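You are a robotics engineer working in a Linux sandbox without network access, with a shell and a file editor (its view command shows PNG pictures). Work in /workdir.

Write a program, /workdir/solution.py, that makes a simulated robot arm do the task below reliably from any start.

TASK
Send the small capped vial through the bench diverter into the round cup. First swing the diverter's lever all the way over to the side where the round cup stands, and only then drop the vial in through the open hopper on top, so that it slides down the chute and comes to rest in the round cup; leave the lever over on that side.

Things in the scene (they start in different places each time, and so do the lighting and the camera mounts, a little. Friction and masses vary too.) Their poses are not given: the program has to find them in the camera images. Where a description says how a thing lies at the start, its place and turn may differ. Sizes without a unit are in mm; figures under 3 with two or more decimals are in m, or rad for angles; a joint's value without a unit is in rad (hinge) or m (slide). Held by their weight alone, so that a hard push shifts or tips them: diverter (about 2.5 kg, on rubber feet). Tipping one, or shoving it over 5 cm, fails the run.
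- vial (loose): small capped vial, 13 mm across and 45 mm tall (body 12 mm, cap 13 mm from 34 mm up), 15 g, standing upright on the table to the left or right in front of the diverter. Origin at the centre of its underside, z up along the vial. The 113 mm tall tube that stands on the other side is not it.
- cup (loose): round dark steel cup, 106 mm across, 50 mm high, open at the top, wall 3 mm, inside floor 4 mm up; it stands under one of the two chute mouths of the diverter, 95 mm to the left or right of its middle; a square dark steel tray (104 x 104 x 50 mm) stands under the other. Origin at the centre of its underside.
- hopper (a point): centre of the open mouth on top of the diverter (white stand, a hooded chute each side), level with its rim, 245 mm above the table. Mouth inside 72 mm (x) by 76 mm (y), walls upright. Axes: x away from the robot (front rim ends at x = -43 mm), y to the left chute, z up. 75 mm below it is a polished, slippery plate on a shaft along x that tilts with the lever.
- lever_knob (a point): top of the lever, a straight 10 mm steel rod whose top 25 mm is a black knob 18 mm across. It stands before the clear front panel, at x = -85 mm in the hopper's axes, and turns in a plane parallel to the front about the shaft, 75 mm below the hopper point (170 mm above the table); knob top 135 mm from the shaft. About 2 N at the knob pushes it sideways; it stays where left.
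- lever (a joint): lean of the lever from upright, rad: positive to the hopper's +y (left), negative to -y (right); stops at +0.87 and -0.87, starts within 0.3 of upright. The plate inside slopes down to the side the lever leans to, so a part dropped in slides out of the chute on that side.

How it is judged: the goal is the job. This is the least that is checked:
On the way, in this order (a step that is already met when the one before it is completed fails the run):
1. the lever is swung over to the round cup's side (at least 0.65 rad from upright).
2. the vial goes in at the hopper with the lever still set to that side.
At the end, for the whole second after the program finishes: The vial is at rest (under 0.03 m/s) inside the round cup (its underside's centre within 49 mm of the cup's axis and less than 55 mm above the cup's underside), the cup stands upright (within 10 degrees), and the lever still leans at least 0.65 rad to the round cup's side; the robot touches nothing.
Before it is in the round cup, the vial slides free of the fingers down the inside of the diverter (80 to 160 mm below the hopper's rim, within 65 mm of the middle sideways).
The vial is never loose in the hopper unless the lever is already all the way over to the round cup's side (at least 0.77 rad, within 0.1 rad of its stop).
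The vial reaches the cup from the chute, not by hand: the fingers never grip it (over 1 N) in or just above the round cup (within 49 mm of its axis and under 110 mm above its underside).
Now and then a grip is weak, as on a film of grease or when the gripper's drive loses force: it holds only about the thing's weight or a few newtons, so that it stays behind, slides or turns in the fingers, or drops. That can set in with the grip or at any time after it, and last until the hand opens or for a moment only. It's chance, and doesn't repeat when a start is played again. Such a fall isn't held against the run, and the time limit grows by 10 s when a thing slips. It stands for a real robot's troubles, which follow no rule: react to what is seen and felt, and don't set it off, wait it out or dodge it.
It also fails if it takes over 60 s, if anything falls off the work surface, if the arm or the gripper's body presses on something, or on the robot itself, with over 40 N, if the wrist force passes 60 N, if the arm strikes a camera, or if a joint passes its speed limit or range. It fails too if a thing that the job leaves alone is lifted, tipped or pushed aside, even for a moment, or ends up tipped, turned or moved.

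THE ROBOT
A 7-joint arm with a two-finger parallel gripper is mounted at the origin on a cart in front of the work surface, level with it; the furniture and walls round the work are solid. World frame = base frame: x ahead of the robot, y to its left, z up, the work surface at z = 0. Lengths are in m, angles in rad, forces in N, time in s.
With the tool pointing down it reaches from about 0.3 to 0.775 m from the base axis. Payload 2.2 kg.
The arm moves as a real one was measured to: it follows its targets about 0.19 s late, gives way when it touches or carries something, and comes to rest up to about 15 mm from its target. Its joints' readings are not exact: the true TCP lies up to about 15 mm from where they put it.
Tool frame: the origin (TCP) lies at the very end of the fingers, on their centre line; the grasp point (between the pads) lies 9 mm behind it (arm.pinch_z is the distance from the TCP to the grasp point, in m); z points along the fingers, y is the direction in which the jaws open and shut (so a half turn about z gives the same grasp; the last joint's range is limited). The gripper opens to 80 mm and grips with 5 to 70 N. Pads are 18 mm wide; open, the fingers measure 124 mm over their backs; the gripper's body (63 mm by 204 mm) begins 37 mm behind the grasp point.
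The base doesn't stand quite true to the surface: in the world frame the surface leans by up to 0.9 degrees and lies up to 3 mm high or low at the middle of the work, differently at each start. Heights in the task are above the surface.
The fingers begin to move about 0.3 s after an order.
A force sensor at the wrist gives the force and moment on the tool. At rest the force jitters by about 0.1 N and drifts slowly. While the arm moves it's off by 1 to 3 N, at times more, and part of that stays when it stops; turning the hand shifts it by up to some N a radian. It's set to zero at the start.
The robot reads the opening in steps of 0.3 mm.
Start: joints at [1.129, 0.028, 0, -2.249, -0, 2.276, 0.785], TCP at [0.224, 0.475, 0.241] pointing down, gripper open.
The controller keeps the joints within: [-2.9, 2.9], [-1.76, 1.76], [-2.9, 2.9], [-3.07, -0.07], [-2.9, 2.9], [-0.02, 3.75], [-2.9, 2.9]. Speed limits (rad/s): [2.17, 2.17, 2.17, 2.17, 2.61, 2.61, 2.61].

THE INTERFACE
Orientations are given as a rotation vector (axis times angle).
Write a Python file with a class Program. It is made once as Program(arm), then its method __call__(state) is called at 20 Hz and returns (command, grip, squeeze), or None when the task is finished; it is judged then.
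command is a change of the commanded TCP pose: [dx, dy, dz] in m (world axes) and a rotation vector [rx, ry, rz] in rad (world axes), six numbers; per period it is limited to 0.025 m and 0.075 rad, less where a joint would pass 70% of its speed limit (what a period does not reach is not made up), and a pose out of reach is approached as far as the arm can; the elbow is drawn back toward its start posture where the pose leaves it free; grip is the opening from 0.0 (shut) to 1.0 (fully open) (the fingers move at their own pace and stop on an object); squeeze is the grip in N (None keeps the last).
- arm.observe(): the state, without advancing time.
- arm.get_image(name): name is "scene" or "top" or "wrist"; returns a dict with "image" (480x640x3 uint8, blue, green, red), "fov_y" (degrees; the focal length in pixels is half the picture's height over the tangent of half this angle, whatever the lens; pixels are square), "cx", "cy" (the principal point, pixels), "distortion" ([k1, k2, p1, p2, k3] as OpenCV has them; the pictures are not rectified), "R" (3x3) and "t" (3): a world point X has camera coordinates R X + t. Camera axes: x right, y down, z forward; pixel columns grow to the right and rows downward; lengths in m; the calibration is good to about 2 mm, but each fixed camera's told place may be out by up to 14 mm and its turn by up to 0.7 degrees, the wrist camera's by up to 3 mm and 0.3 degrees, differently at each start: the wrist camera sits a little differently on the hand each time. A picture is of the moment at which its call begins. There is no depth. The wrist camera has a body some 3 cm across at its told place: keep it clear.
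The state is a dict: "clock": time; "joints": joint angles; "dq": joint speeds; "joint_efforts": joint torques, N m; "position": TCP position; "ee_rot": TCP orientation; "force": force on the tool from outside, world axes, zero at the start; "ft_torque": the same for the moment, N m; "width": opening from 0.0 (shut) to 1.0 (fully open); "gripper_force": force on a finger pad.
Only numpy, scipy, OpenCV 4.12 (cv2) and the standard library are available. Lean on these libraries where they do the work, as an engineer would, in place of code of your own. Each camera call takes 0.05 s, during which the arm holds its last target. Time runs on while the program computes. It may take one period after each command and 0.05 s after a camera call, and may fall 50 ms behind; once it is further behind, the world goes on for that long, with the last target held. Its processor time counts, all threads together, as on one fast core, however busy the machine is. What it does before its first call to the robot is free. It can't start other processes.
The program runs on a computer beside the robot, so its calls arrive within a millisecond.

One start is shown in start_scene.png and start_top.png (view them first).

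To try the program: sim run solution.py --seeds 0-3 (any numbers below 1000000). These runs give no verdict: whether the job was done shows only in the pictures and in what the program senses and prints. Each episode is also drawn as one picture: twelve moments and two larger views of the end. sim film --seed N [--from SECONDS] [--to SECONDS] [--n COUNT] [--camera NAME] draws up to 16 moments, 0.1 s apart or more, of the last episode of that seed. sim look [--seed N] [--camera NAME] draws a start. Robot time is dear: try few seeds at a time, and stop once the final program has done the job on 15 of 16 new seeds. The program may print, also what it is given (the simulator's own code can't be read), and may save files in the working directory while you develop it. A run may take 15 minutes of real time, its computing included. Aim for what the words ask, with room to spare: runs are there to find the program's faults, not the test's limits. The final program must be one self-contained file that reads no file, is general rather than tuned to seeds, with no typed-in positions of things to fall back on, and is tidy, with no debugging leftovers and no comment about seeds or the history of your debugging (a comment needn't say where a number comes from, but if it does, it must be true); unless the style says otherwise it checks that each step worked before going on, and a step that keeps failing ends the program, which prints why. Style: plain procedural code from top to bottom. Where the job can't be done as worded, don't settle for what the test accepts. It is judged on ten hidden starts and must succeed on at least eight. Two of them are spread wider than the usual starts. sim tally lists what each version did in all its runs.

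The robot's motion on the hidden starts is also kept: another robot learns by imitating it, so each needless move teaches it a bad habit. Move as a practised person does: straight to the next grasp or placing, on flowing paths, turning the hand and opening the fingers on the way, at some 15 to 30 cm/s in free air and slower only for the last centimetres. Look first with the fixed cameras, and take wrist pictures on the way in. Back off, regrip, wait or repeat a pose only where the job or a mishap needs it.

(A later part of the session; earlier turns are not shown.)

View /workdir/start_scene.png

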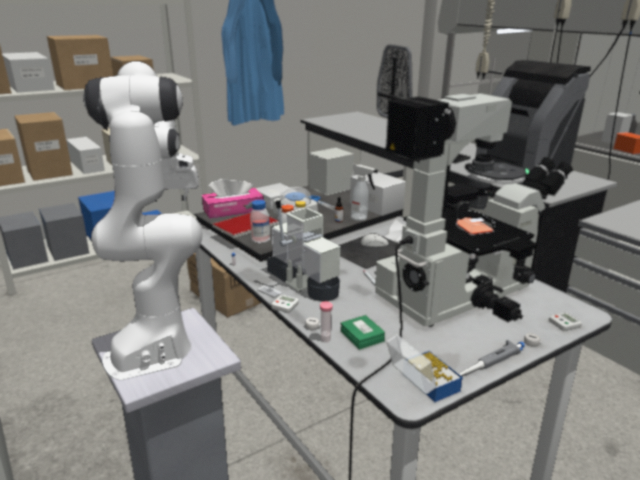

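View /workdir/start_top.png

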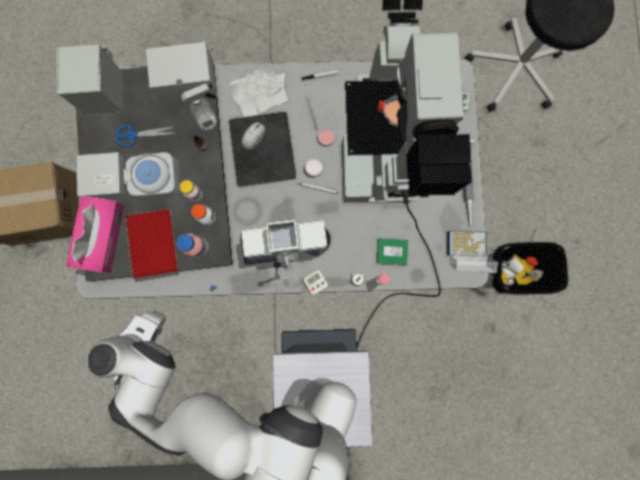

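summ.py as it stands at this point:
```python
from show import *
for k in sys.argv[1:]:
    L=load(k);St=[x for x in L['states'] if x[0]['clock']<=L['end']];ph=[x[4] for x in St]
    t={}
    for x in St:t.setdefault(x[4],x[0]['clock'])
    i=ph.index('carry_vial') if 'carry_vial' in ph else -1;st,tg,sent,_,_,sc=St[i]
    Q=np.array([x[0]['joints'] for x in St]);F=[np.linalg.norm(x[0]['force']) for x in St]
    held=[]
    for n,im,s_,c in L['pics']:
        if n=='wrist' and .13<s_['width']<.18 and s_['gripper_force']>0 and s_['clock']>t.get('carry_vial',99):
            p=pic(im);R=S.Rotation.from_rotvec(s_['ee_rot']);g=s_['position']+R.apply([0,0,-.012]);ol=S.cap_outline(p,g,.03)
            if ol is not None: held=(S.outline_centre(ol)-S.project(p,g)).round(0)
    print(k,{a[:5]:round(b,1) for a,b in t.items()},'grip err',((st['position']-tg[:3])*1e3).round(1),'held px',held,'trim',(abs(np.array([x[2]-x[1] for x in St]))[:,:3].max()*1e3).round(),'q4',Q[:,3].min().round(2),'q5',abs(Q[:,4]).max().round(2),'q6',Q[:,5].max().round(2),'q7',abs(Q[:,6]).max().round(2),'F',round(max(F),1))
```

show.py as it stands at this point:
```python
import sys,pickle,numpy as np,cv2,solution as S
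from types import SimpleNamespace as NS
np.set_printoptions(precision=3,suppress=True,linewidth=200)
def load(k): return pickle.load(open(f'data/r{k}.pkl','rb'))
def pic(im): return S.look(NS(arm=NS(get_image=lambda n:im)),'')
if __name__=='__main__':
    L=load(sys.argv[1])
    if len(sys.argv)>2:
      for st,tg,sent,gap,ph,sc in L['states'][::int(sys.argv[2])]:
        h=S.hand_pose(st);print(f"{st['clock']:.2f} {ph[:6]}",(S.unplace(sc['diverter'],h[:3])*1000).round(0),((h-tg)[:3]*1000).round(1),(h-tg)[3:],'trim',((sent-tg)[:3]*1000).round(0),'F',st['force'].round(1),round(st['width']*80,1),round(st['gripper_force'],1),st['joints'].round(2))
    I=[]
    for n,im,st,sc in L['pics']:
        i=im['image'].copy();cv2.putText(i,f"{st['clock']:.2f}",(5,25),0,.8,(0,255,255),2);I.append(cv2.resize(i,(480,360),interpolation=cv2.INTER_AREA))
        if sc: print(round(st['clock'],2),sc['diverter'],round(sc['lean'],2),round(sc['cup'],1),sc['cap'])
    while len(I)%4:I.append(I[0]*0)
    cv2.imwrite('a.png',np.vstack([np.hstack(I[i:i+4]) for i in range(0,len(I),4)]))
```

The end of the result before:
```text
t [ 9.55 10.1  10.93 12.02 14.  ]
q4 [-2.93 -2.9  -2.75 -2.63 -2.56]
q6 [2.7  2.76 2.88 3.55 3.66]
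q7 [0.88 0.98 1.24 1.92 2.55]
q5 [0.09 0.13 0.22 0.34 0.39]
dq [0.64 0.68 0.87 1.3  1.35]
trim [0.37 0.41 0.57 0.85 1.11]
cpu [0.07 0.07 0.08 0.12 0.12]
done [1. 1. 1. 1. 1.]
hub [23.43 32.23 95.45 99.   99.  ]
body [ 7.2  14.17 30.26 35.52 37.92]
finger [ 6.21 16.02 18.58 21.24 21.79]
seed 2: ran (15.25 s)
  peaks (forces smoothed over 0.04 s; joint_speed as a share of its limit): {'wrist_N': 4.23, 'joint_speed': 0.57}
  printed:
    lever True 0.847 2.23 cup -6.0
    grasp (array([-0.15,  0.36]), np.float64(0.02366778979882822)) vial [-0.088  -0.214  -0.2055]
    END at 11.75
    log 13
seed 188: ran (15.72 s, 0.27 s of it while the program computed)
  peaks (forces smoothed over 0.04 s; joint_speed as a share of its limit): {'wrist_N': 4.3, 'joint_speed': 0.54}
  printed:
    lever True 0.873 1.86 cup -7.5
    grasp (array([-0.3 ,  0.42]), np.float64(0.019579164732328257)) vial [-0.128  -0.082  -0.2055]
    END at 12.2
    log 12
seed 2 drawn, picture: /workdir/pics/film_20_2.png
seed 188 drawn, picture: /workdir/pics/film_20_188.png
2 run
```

```bash
cd /workdir && python3 summ.py 12 13; python3 fin.py 12 13; cat fin.py
```

View /workdir/c.png

View /workdir/pics/film_20_188.png

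```text
12 {'swing': 0.0, 'leave': 4.7, 'grip_': 7.5, 'carry': 8.2, 'relea': 11.2, '': 12.2} grip err [ 2.9  0.9 -3. ] held px [2. 5.] trim 15.0 q4 -2.94 q5 0.18 q6 3.61 q7 1.0 F 4.9
13 {'swing': 0.0, 'leave': 3.9, 'grip_': 7.0, 'carry': 7.7, 'relea': 10.7, '': 11.8} grip err [ 3.4  1.1 -2.8] held px [3. 7.] trim 15.0 q4 -2.9 q5 0.29 q6 3.5 q7 1.19 F 4.9
from show import *
rows=[]
for k in sys.argv[1:]:
    L=load(k);o=[];P=[x for x in L['pics'] if x[0]=='wrist' and x[2]['clock']>L['end']+.2]
    if not P: continue
    for j in np.linspace(0,len(P)-1,3).round().astype(int):
        n,im,st,sc=P[j];p=pic(im)
        u,v=S.project(p,S.place(sc['diverter'],[-.01,np.sign(sc['cup'])*.095,-.22])).astype(int)
        i=cv2.getRectSubPix(im['image'],(140,120),(float(u),float(v)));i=cv2.resize(np.clip(i*(200/np.percentile(i,70)).clip(1,2.5),0,255).astype('uint8'),None,fx=2.2,fy=2.2,interpolation=cv2.INTER_CUBIC)
        cv2.putText(i,'log '+k,(5,25),0,.7,(0,0,255),2);o.append(i)
    rows.append(np.hstack(o))
if len(rows)%2:rows.append(rows[0]*0)
cv2.imwrite('c.png',np.vstack([np.hstack(rows[i:i+2]) for i in range(0,len(rows),2)]))
```

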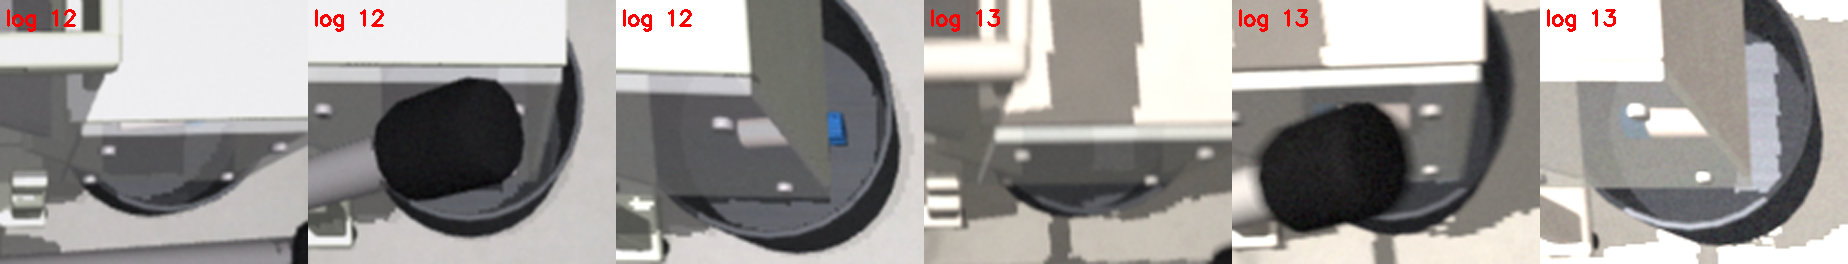

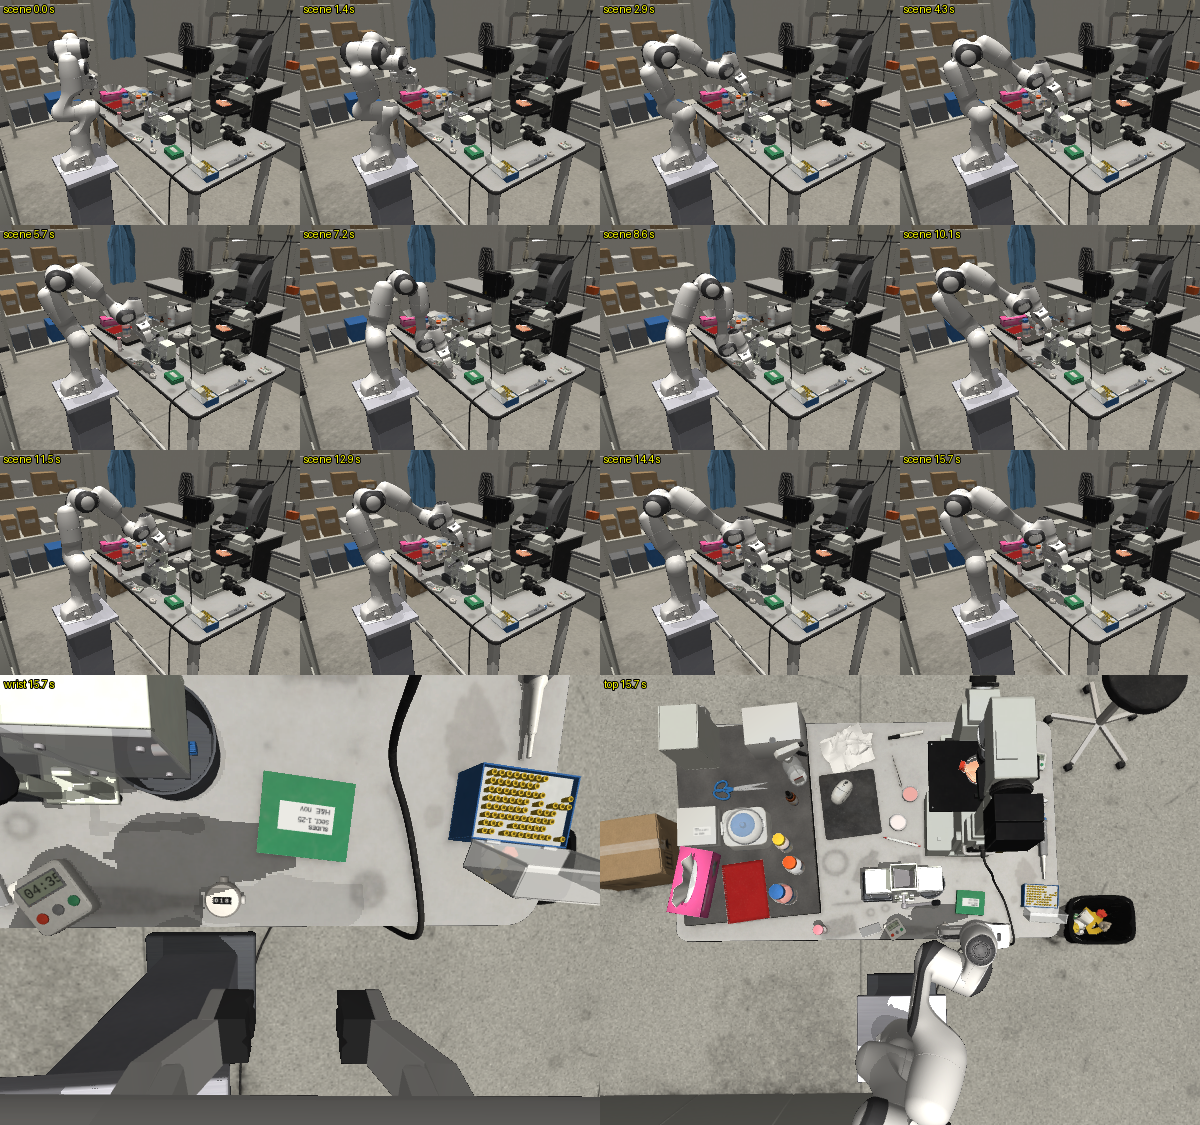

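```bash
cd /workdir && sim run dev.py --seeds 100,210; cat d1.py; python3 summ.py 14 15; python3 fin.py 14 15
```

View /workdir/c.png

```text
seed 100: ran (14.1 s)
  peaks (forces smoothed over 0.04 s; joint_speed as a share of its limit): {'wrist_N': 5.5, 'joint_speed': 0.48}
  printed:
    lever True 0.88 2.23 cup 6.2
    grasp (array([2.9916, 0.42  ]), np.float64(0.008185394517399799)) vial [-0.082   0.148  -0.2055]
    The vial slipped from the fingers.
    posture (array([0.5552, 0.2584, 0.0217]), array([0.9397, 0.342 , 0.    ]))
    grasp (array([2.8907, 0.48  ]), np.float64(-0.001361311917849918)) vial [-0.0574  0.1799 -0.2197]
    Stopped: the vial has fallen where there is no room for the hand.
    END at 12.65
    log 14
seed 210: ran (15.76 s, 0.06 s of it while the program computed)
  peaks (forces smoothed over 0.04 s; joint_speed as a share of its limit): {'wrist_N': 5.23, 'joint_speed': 0.56}
  printed:
    lever True 0.852 2.54 cup -3.9
    grasp (array([-0.3 ,  0.48]), np.float64(0.0072903330892579304)) vial [-0.096  -0.142  -0.2055]
    END at 12.2583
    log 15
seed 100 drawn, picture: /workdir/pics/film_22_100.png
seed 210 drawn, picture: /workdir/pics/film_22_210.png
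2 run
DROPZ=0.025
# development only: open the fingers once during the carry to rehearse the recovery
_P2=Program
class Program(_P2):
    t0=None
    def __call__(s,st):
        c=super().__call__(st); f=s.commands.gi_yieldfrom
        if c is not None and s.t0 is None and f and f.__name__=='carry_vial' and st['position'][2]>DROPZ: s.t0=st['clock']; print('test drop',s.t0)
        if s.t0 is not None and st['clock']<s.t0+.09: c=(c[0],.3,c[2])
        return c
_h=holding
def holding(r): return jaw_gap(r)>.007
14 {'swing': 0.0, 'leave': 4.5, 'grip_': 10.1, 'carry': 10.8, 'find_': 10.8, '': 12.7} grip err [ 2.9  0.8 -1.6] held px [] trim 15.0 q4 -2.72 q5 0.27 q6 3.35 q7 2.03 F 5.8
15 {'swing': 0.0, 'leave': 4.6, 'grip_': 7.6, 'carry': 8.2, 'relea': 11.2, '': 12.3} grip err [ 2.3 -1.  -2.8] held px [8. 4.] trim 15.0 q4 -2.96 q5 0.22 q6 3.67 q7 0.99 F 5.7
```

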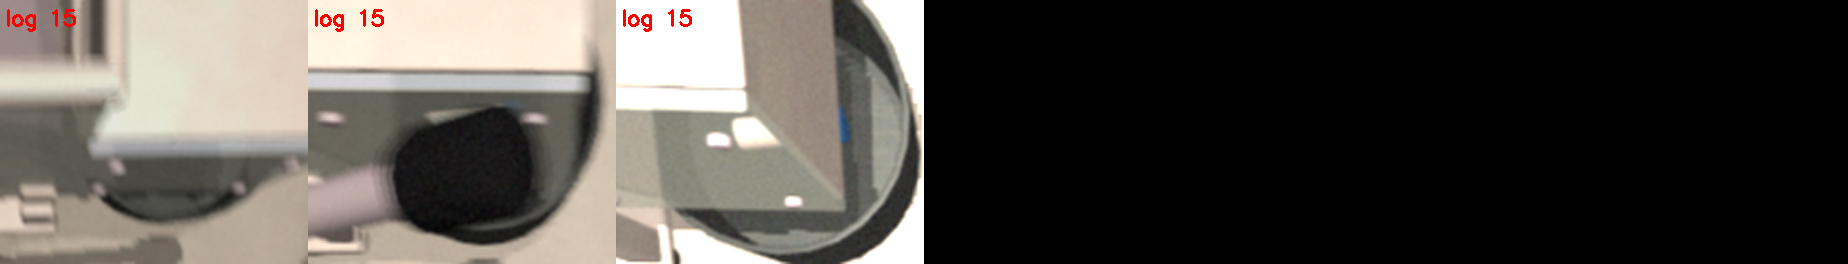

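```bash
cd /workdir && python3 show.py 14 2 | sed -n 68,140p | cut -c1-220
```

View /workdir/a.png

```text
6.95 leave_ [-239.   57.   64.] [8.3 0.  5.3] [-0.29   0.036  0.001] trim [-7. -3.  2.] F [0.  0.3 0.5] 36.0 0.0 [ 0.65 -0.57 -0.22 -2.7  -0.16  2.3  -0.25]
7.05 leave_ [-243.   57.   62.] [ 8.  -0.   5.8] [-0.29   0.036  0.001] trim [-7. -3.  2.] F [ 0.5 -0.2 -0.1] 36.0 0.0 [ 0.67 -0.57 -0.23 -2.7  -0.17  2.29 -0.35]
7.15 leave_ [-246.   57.   60.] [ 7.5 -0.1  6.3] [-0.29   0.036  0.001] trim [-6. -3.  2.] F [0.3 0.  0.4] 36.0 0.0 [ 0.68 -0.57 -0.24 -2.7  -0.17  2.27 -0.45]
7.25 leave_ [-249.   56.   58.] [ 7.1 -0.2  7. ] [-0.289  0.036  0.001] trim [-6. -3.  2.] F [ 0.4 -0.4  0.2] 36.0 0.0 [ 0.69 -0.58 -0.25 -2.7  -0.18  2.26 -0.55]
7.35 leave_ [-252.   56.   55.] [ 6.5 -0.4  7.8] [-0.289  0.036  0.002] trim [-6. -3.  2.] F [-0.1  0.4 -0.2] 36.0 0.0 [ 0.71 -0.58 -0.26 -2.7  -0.18  2.25 -0.65]
7.45 leave_ [-255.   56.   53.] [ 5.6 -0.6  9.1] [-0.289  0.037  0.002] trim [-6. -3.  2.] F [0.5 0.6 0. ] 36.0 0.0 [ 0.72 -0.58 -0.26 -2.7  -0.18  2.24 -0.75]
7.55 leave_ [-258.   55.   50.] [ 4.3 -1.  10.7] [-0.289  0.038  0.003] trim [-6. -3.  2.] F [0.8 1.2 0.7] 36.0 0.0 [ 0.73 -0.58 -0.27 -2.71 -0.19  2.24 -0.85]
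7.65 leave_ [-261.   55.   47.] [ 2.6 -1.5 13.1] [-0.288  0.04   0.004] trim [-5. -3.  2.] F [-0.   0.2  0.1] 36.0 0.0 [ 0.74 -0.58 -0.28 -2.71 -0.19  2.23 -0.95]
7.75 leave_ [-264.   55.   44.] [ 0.3 -2.1 16.3] [-0.288  0.043  0.006] trim [-5. -3.  1.] F [ 0.4 -0.2  0.3] 36.0 0.0 [ 0.75 -0.57 -0.29 -2.72 -0.19  2.22 -1.06]
7.85 leave_ [-266.   55.   40.] [-2.8 -3.  20.5] [-0.284  0.045  0.008] trim [-4. -3.  1.] F [0.3 0.4 0.5] 36.0 0.0 [ 0.76 -0.57 -0.3  -2.72 -0.2   2.22 -1.16]
7.95 leave_ [-267.   55.   34.] [-6.9 -4.  24. ] [-0.253  0.039  0.008] trim [-3. -3.  0.] F [0.5 0.7 1.3] 36.0 0.0 [ 0.78 -0.56 -0.31 -2.72 -0.2   2.22 -1.27]
8.05 leave_ [-269.   54.   27.] [-13.5  -5.9  28.5] [-0.205  0.026  0.008] trim [-2. -2. -0.] F [0.6 1.2 0.8] 36.0 0.0 [ 0.79 -0.54 -0.32 -2.72 -0.2   2.22 -1.37]
8.15 leave_ [-269.   54.   18.] [-25.1  -9.1  38.3] [-0.132  0.007  0.005] trim [-1. -1. -0.] F [-0.5  0.4  0.6] 36.0 0.0 [ 0.79 -0.51 -0.33 -2.72 -0.2   2.23 -1.45]
8.25 leave_ [-265.   56.    7.] [-35.6 -11.5  50.8] [-0.068  0.001  0.003] trim [ 0. -0. -0.] F [-0.4  0.7  1.4] 36.0 0.0 [ 0.8  -0.48 -0.34 -2.72 -0.2   2.26 -1.52]
8.35 leave_ [-256.   59.   -7.] [-41.3 -13.   58.9] [-0.032  0.004 -0.   ] trim [ 1.  1. -1.] F [-0.3 -0.1  0.9] 36.0 0.0 [ 0.8  -0.42 -0.35 -2.72 -0.2   2.33 -1.57]
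8.45 leave_ [-244.   65.  -25.] [-44.2 -13.4  62. ] [-0.013  0.003  0.003] trim [ 1.  1. -1.] F [0.5 0.3 0.2] 36.0 0.0 [ 0.8  -0.34 -0.37 -2.71 -0.18  2.41 -1.61]
8.55 leave_ [-231.   71.  -46.] [-44.9 -13.2  61.6] [-0.002 -0.007  0.006] trim [ 2.  2. -2.] F [-0.   0.4  0.6] 36.0 0.0 [ 0.8  -0.25 -0.37 -2.69 -0.13  2.48 -1.66]
8.65 leave_ [-217.   77.  -67.] [-43.5 -12.4  59.4] [ 0.005 -0.021  0.006] trim [ 4.  2. -3.] F [-0.2  1.6 -0.5] 36.0 0.0 [ 0.8  -0.14 -0.37 -2.66 -0.08  2.54 -1.71]
8.75 leave_ [-202.   84.  -87.] [-40.4 -12.1  55.6] [ 0.008 -0.037  0.003] trim [ 4.  3. -5.] F [ 1.3 -0.  -0.5] 36.0 0.0 [ 0.8  -0.04 -0.37 -2.62 -0.02  2.6  -1.77]
8.90 leave_ [-180.   95. -118.] [-36.1 -10.3  47.3] [ 0.01  -0.065 -0.006] trim [ 5.  3. -6.] F [0.9 1.3 0. ] 36.0 0.0 [ 0.79  0.1  -0.35 -2.55  0.06  2.69 -1.83]
9.00 leave_ [-167.  102. -136.] [-35.3  -9.8  40.9] [ 0.011 -0.091 -0.013] trim [ 5.  3. -7.] F [0.8 0.3 0.6] 36.0 0.0 [ 0.77  0.19 -0.32 -2.51  0.11  2.74 -1.87]
9.15 leave_ [-147.  112. -161.] [-29.3  -8.4  27.1] [ 0.011 -0.112 -0.015] trim [ 5.  2. -7.] F [-0.2  1.2 -0.2] 36.0 0.0 [ 0.71  0.29 -0.26 -2.46  0.18  2.83 -1.92]
9.25 leave_ [-136.  117. -174.] [-24.5  -8.6  16.7] [ 0.01  -0.12  -0.016] trim [ 4.  2. -7.] F [0.5 1.3 0.1] 36.0 0.0 [ 0.68  0.35 -0.22 -2.43  0.21  2.89 -1.95]
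9.40 leave_ [-120.  124. -189.] [-17.7  -7.6   6.7] [ 0.007 -0.11  -0.014] trim [ 4.  1. -6.] F [1.  1.1 0. ] 36.0 0.0 [ 0.61  0.42 -0.15 -2.4   0.25  3.   -1.98]
9.50 leave_ [-113.  128. -195.] [-19.1  -9.3   5.9] [ 0.006 -0.123 -0.012] trim [ 4.  2. -5.] F [ 0.2  1.3 -0. ] 36.0 0.0 [ 0.58  0.45 -0.12 -2.39  0.26  3.05 -2.  ]
9.65 leave_ [-105.  133. -199.] [-17.1  -8.2   7.2] [ 0.004 -0.108 -0.006] trim [ 4.  2. -5.] F [-0.2  0.6 -0. ] 36.0 0.0 [ 0.52  0.48 -0.06 -2.38  0.27  3.12 -2.01]
9.80 leave_ [ -97.  138. -202.] [-15.3  -7.1  10.4] [ 0.002 -0.088 -0.002] trim [ 4.  2. -4.] F [-0.   1.1  0.1] 36.0 0.0 [ 0.47  0.51 -0.01 -2.36  0.27  3.19 -2.02]
9.95 leave_ [ -90.  142. -206.] [-11.2  -5.5   9.9] [-0.002 -0.061  0.   ] trim [ 4.  2. -4.] F [-0.3  1.1  0.7] 36.0 0.0 [ 0.44  0.54  0.03 -2.35  0.27  3.25 -2.03]
10.05 leave_ [ -86.  145. -209.] [-7.8 -4.2  7.7] [-0.006 -0.042  0.   ] trim [ 4.  2. -4.] F [-0.   0.8  0.7] 36.0 0.0 [ 0.42  0.56  0.04 -2.34  0.27  3.28 -2.03]
10.15 grip_v [ -83.  147. -213.] [-4.2 -2.8  3.5] [-0.009 -0.027  0.   ] trim [ 4.  2. -4.] F [ 0.1  0.5 -0.1] 36.0 0.0 [ 0.4   0.58  0.06 -2.33  0.27  3.31 -2.03]
10.25 grip_v [ -81.  148. -217.] [-2.  -1.9 -0.1] [-0.007 -0.019 -0.   ] trim [ 4.  3. -4.] F [ 0.1  0.8 -0.1] 36.0 0.0 [ 0.4   0.59  0.06 -2.32  0.27  3.32 -2.03]
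10.35 grip_v [ -79.  149. -219.] [-0.5 -1.4 -2. ] [-0.001 -0.014 -0.   ] trim [ 4.  3. -3.] F [-0.  1.  0.] 36.0 0.0 [ 0.4   0.6   0.06 -2.32  0.26  3.33 -2.03]
10.45 grip_v [ -78.  149. -219.] [ 0.7 -0.9 -2.2] [ 0.005 -0.01  -0.   ] trim [ 4.  3. -3.] F [0.2 0.7 0.6] 36.0 0.0 [ 0.39  0.61  0.06 -2.31  0.25  3.34 -2.03]
10.55 grip_v [ -77.  150. -218.] [ 1.4 -0.6 -1.5] [ 0.01  -0.006 -0.   ] trim [ 4.  3. -3.] F [0.4 0.6 0.6] 29.9 0.0 [ 0.39  0.61  0.06 -2.31  0.24  3.34 -2.03]
10.65 grip_v [ -77.  150. -218.] [ 1.9 -0.1 -1. ] [ 0.011 -0.003 -0.   ] trim [ 4.  3. -3.] F [0.3 0.8 0.6] 20.4 0.0 [ 0.39  0.61  0.06 -2.31  0.24  3.34 -2.02]
10.75 carry_ [ -77.  151. -217.] [ 2.9  0.8 -1.6] [0.01  0.001 0.001] trim [ 3.  3. -2.] F [-0.   0.7  0.5] 10.6 0.0 [ 0.39  0.61  0.06 -2.31  0.23  3.34 -2.02]
10.85 find_l [ -77.  151. -217.] [ 2.9  1.4 -1.5] [0.008 0.002 0.001] trim [ 3.  3. -2.] F [0.2 0.9 0.5] 2.0 0.0 [ 0.39  0.61  0.06 -2.31  0.22  3.34 -2.01]
10.95 find_l [ -77.  152. -217.] [ 2.8  2.  -1.4] [0.007 0.002 0.002] trim [ 2.  3. -2.] F [-0.1  0.9  0.7] 0.5 0.0 [ 0.39  0.61  0.06 -2.31  0.22  3.34 -2.  ]
11.05 find_l [ -77.  152. -217.] [ 2.7  2.5 -1.3] [0.005 0.003 0.002] trim [ 2.  2. -2.] F [0.2 1.1 0.7] 0.5 0.0 [ 0.39  0.61  0.06 -2.31  0.21  3.34 -1.99]
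11.15 find_l [ -77.  153. -217.] [ 2.7  2.9 -1.3] [0.004 0.003 0.003] trim [ 1.  1. -2.] F [0.3 1.2 0.6] 2.5 0.0 [ 0.39  0.61  0.06 -2.31  0.21  3.34 -1.99]
11.25 find_l [ -77.  153. -217.] [ 2.7  3.1 -1.2] [0.003 0.003 0.004] trim [ 0.  1. -1.] F [0.2 0.7 0.3] 11.3 0.0 [ 0.39  0.61  0.06 -2.31  0.2   3.34 -1.98]
11.35 find_l [ -77.  153. -217.] [ 2.9  2.8 -1.2] [0.002 0.003 0.004] trim [-0.  0. -1.] F [0.1 1.1 0.4] 21.1 0.0 [ 0.39  0.61  0.06 -2.31  0.2   3.34 -1.97]
11.45 find_l [ -77.  152. -217.] [ 3.2  2.3 -2.4] [0.001 0.002 0.003] trim [-1. -0. -1.] F [0.3 1.  0.5] 30.9 0.0 [ 0.39  0.61  0.06 -2.31  0.19  3.34 -1.97]
11.55 find_l [ -77.  151. -217.] [  5.9   2.7 -10.1] [0.    0.001 0.003] trim [-1. -0. -0.] F [0.5 1.1 0.4] 35.5 0.0 [ 0.39  0.61  0.06 -2.32  0.18  3.34 -1.96]
11.65 find_l [ -78.  150. -218.] [ 11.6   4.6 -24.9] [-0.     0.002  0.003] trim [-2. -0.  0.] F [ 0.3  1.2 -0.4] 36.0 0.0 [ 0.39  0.61  0.06 -2.32  0.18  3.35 -1.96]
11.75 find_l [ -78.  149. -216.] [ 17.7   6.8 -40.9] [-0.001  0.002  0.002] trim [-2. -1.  1.] F [ 0.8  1.3 -0.6] 36.0 0.0 [ 0.39  0.6   0.05 -2.32  0.17  3.35 -1.95]
11.85 find_l [ -80.  147. -208.] [ 20.1   7.2 -43.8] [-0.001  0.008  0.002] trim [-3. -1.  3.] F [ 0.   1.1 -1.1] 36.0 0.0 [ 0.39  0.57  0.05 -2.34  0.17  3.35 -1.95]
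11.95 find_l [ -83.  145. -193.] [ 18.7   5.8 -32.4] [-0.001  0.021 -0.   ] trim [-5. -1.  3.] F [0.6 1.  0.7] 36.0 0.0 [ 0.39  0.53  0.05 -2.38  0.17  3.35 -1.95]
12.05 find_l [ -87.  142. -177.] [ 14.1   3.8 -16.6] [-0.002  0.028 -0.001] trim [-7. -1.  4.] F [0.4 0.9 0.6] 36.0 0.0 [ 0.4   0.48  0.05 -2.41  0.16  3.34 -1.94]
12.15 find_l [ -92.  140. -166.] [ 8.4  2.3 -5.2] [-0.001  0.026 -0.001] trim [-9. -2.  4.] F [-0.1  0.6  1.9] 36.0 0.0 [ 0.4   0.44  0.04 -2.44  0.16  3.32 -1.94]
12.25 find_l [ -97.  138. -160.] [3.4 1.1 0.7] [-0.     0.02  -0.001] trim [-9. -2.  4.] F [-0.3  1.1  0.9] 36.0 0.0 [ 0.41  0.41  0.04 -2.46  0.16  3.31 -1.93]
12.45 find_l [-102.  135. -159.] [-2.1 -0.9  2.2] [-0.     0.01  -0.001] trim [-9. -2.  4.] F [0.2 0.8 0.6] 36.0 0.0 [ 0.41  0.39  0.03 -2.47  0.15  3.3  -1.92]
12.60 find_l [-103.  134. -160.] [-3.  -1.7  1.3] [-0.     0.006 -0.001] trim [-8. -1.  4.] F [0.2 0.8 0.4] 36.0 0.0 [ 0.41  0.39  0.03 -2.48  0.15  3.29 -1.92]
1.85 [ 0.575  0.063  0.245 -0.     0.    -0.135] -0.07 0.7 [0.514 0.221 0.039]
2.1 [ 0.575  0.063  0.245 -0.     0.    -0.135] -0.07 0.7 [0.514 0.221 0.039]
2.35 [ 0.588  0.07   0.25  -0.014 -0.009 -0.166] -0.08 2.7 [0.533 0.227 0.042]
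2.6 [ 0.588  0.072  0.245 -0.012 -0.026 -0.158] -0.06 4.3 [0.535 0.229 0.036]
8.8 [ 0.587  0.075  0.244 -0.011 -0.003 -0.139] 0.87 6.2 [0.526 0.23  0.036]
9.05 [ 0.587  0.075  0.244 -0.011 -0.003 -0.139] 0.87 6.2 [0.526 0.23  0.036]
9.3 [ 0.587  0.075  0.244 -0.011 -0.003 -0.139] 0.87 6.2 [0.526 0.23  0.036]
9.5 [ 0.587  0.075  0.244 -0.011 -0.003 -0.139] 0.87 6.2 [0.526 0.23  0.036]
9.65 [ 0.587  0.075  0.244 -0.011 -0.003 -0.139] 0.87 6.2 [0.526 0.23  0.036]
9.8 [ 0.587  0.075  0.244 -0.011 -0.003 -0.139] 0.87 6.2 [0.526 0.23  0.036]
12.25 [ 0.587  0.075  0.244 -0.011 -0.003 -0.139] 0.87 6.2 [0.526 0.23  0.036]
12.3 [ 0.587  0.075  0.244 -0.011 -0.003 -0.139] 0.87 6.2 [0.56  0.26  0.019]
12.45 [ 0.587  0.075  0.244 -0.011 -0.003 -0.139] 0.87 6.2 [0.56  0.26  0.019]
12.65 [ 0.587  0.075  0.244 -0.011 -0.003 -0.139] 0.87 6.2 [0.559 0.259 0.019]
12.7 [ 0.587  0.075  0.244 -0.011 -0.003 -0.139] 0.87 6.2 [0.555 0.258 0.022]
12.75 [ 0.587  0.075  0.244 -0.011 -0.003 -0.139] 0.87 6.2 [0.555 0.258 0.022]
```

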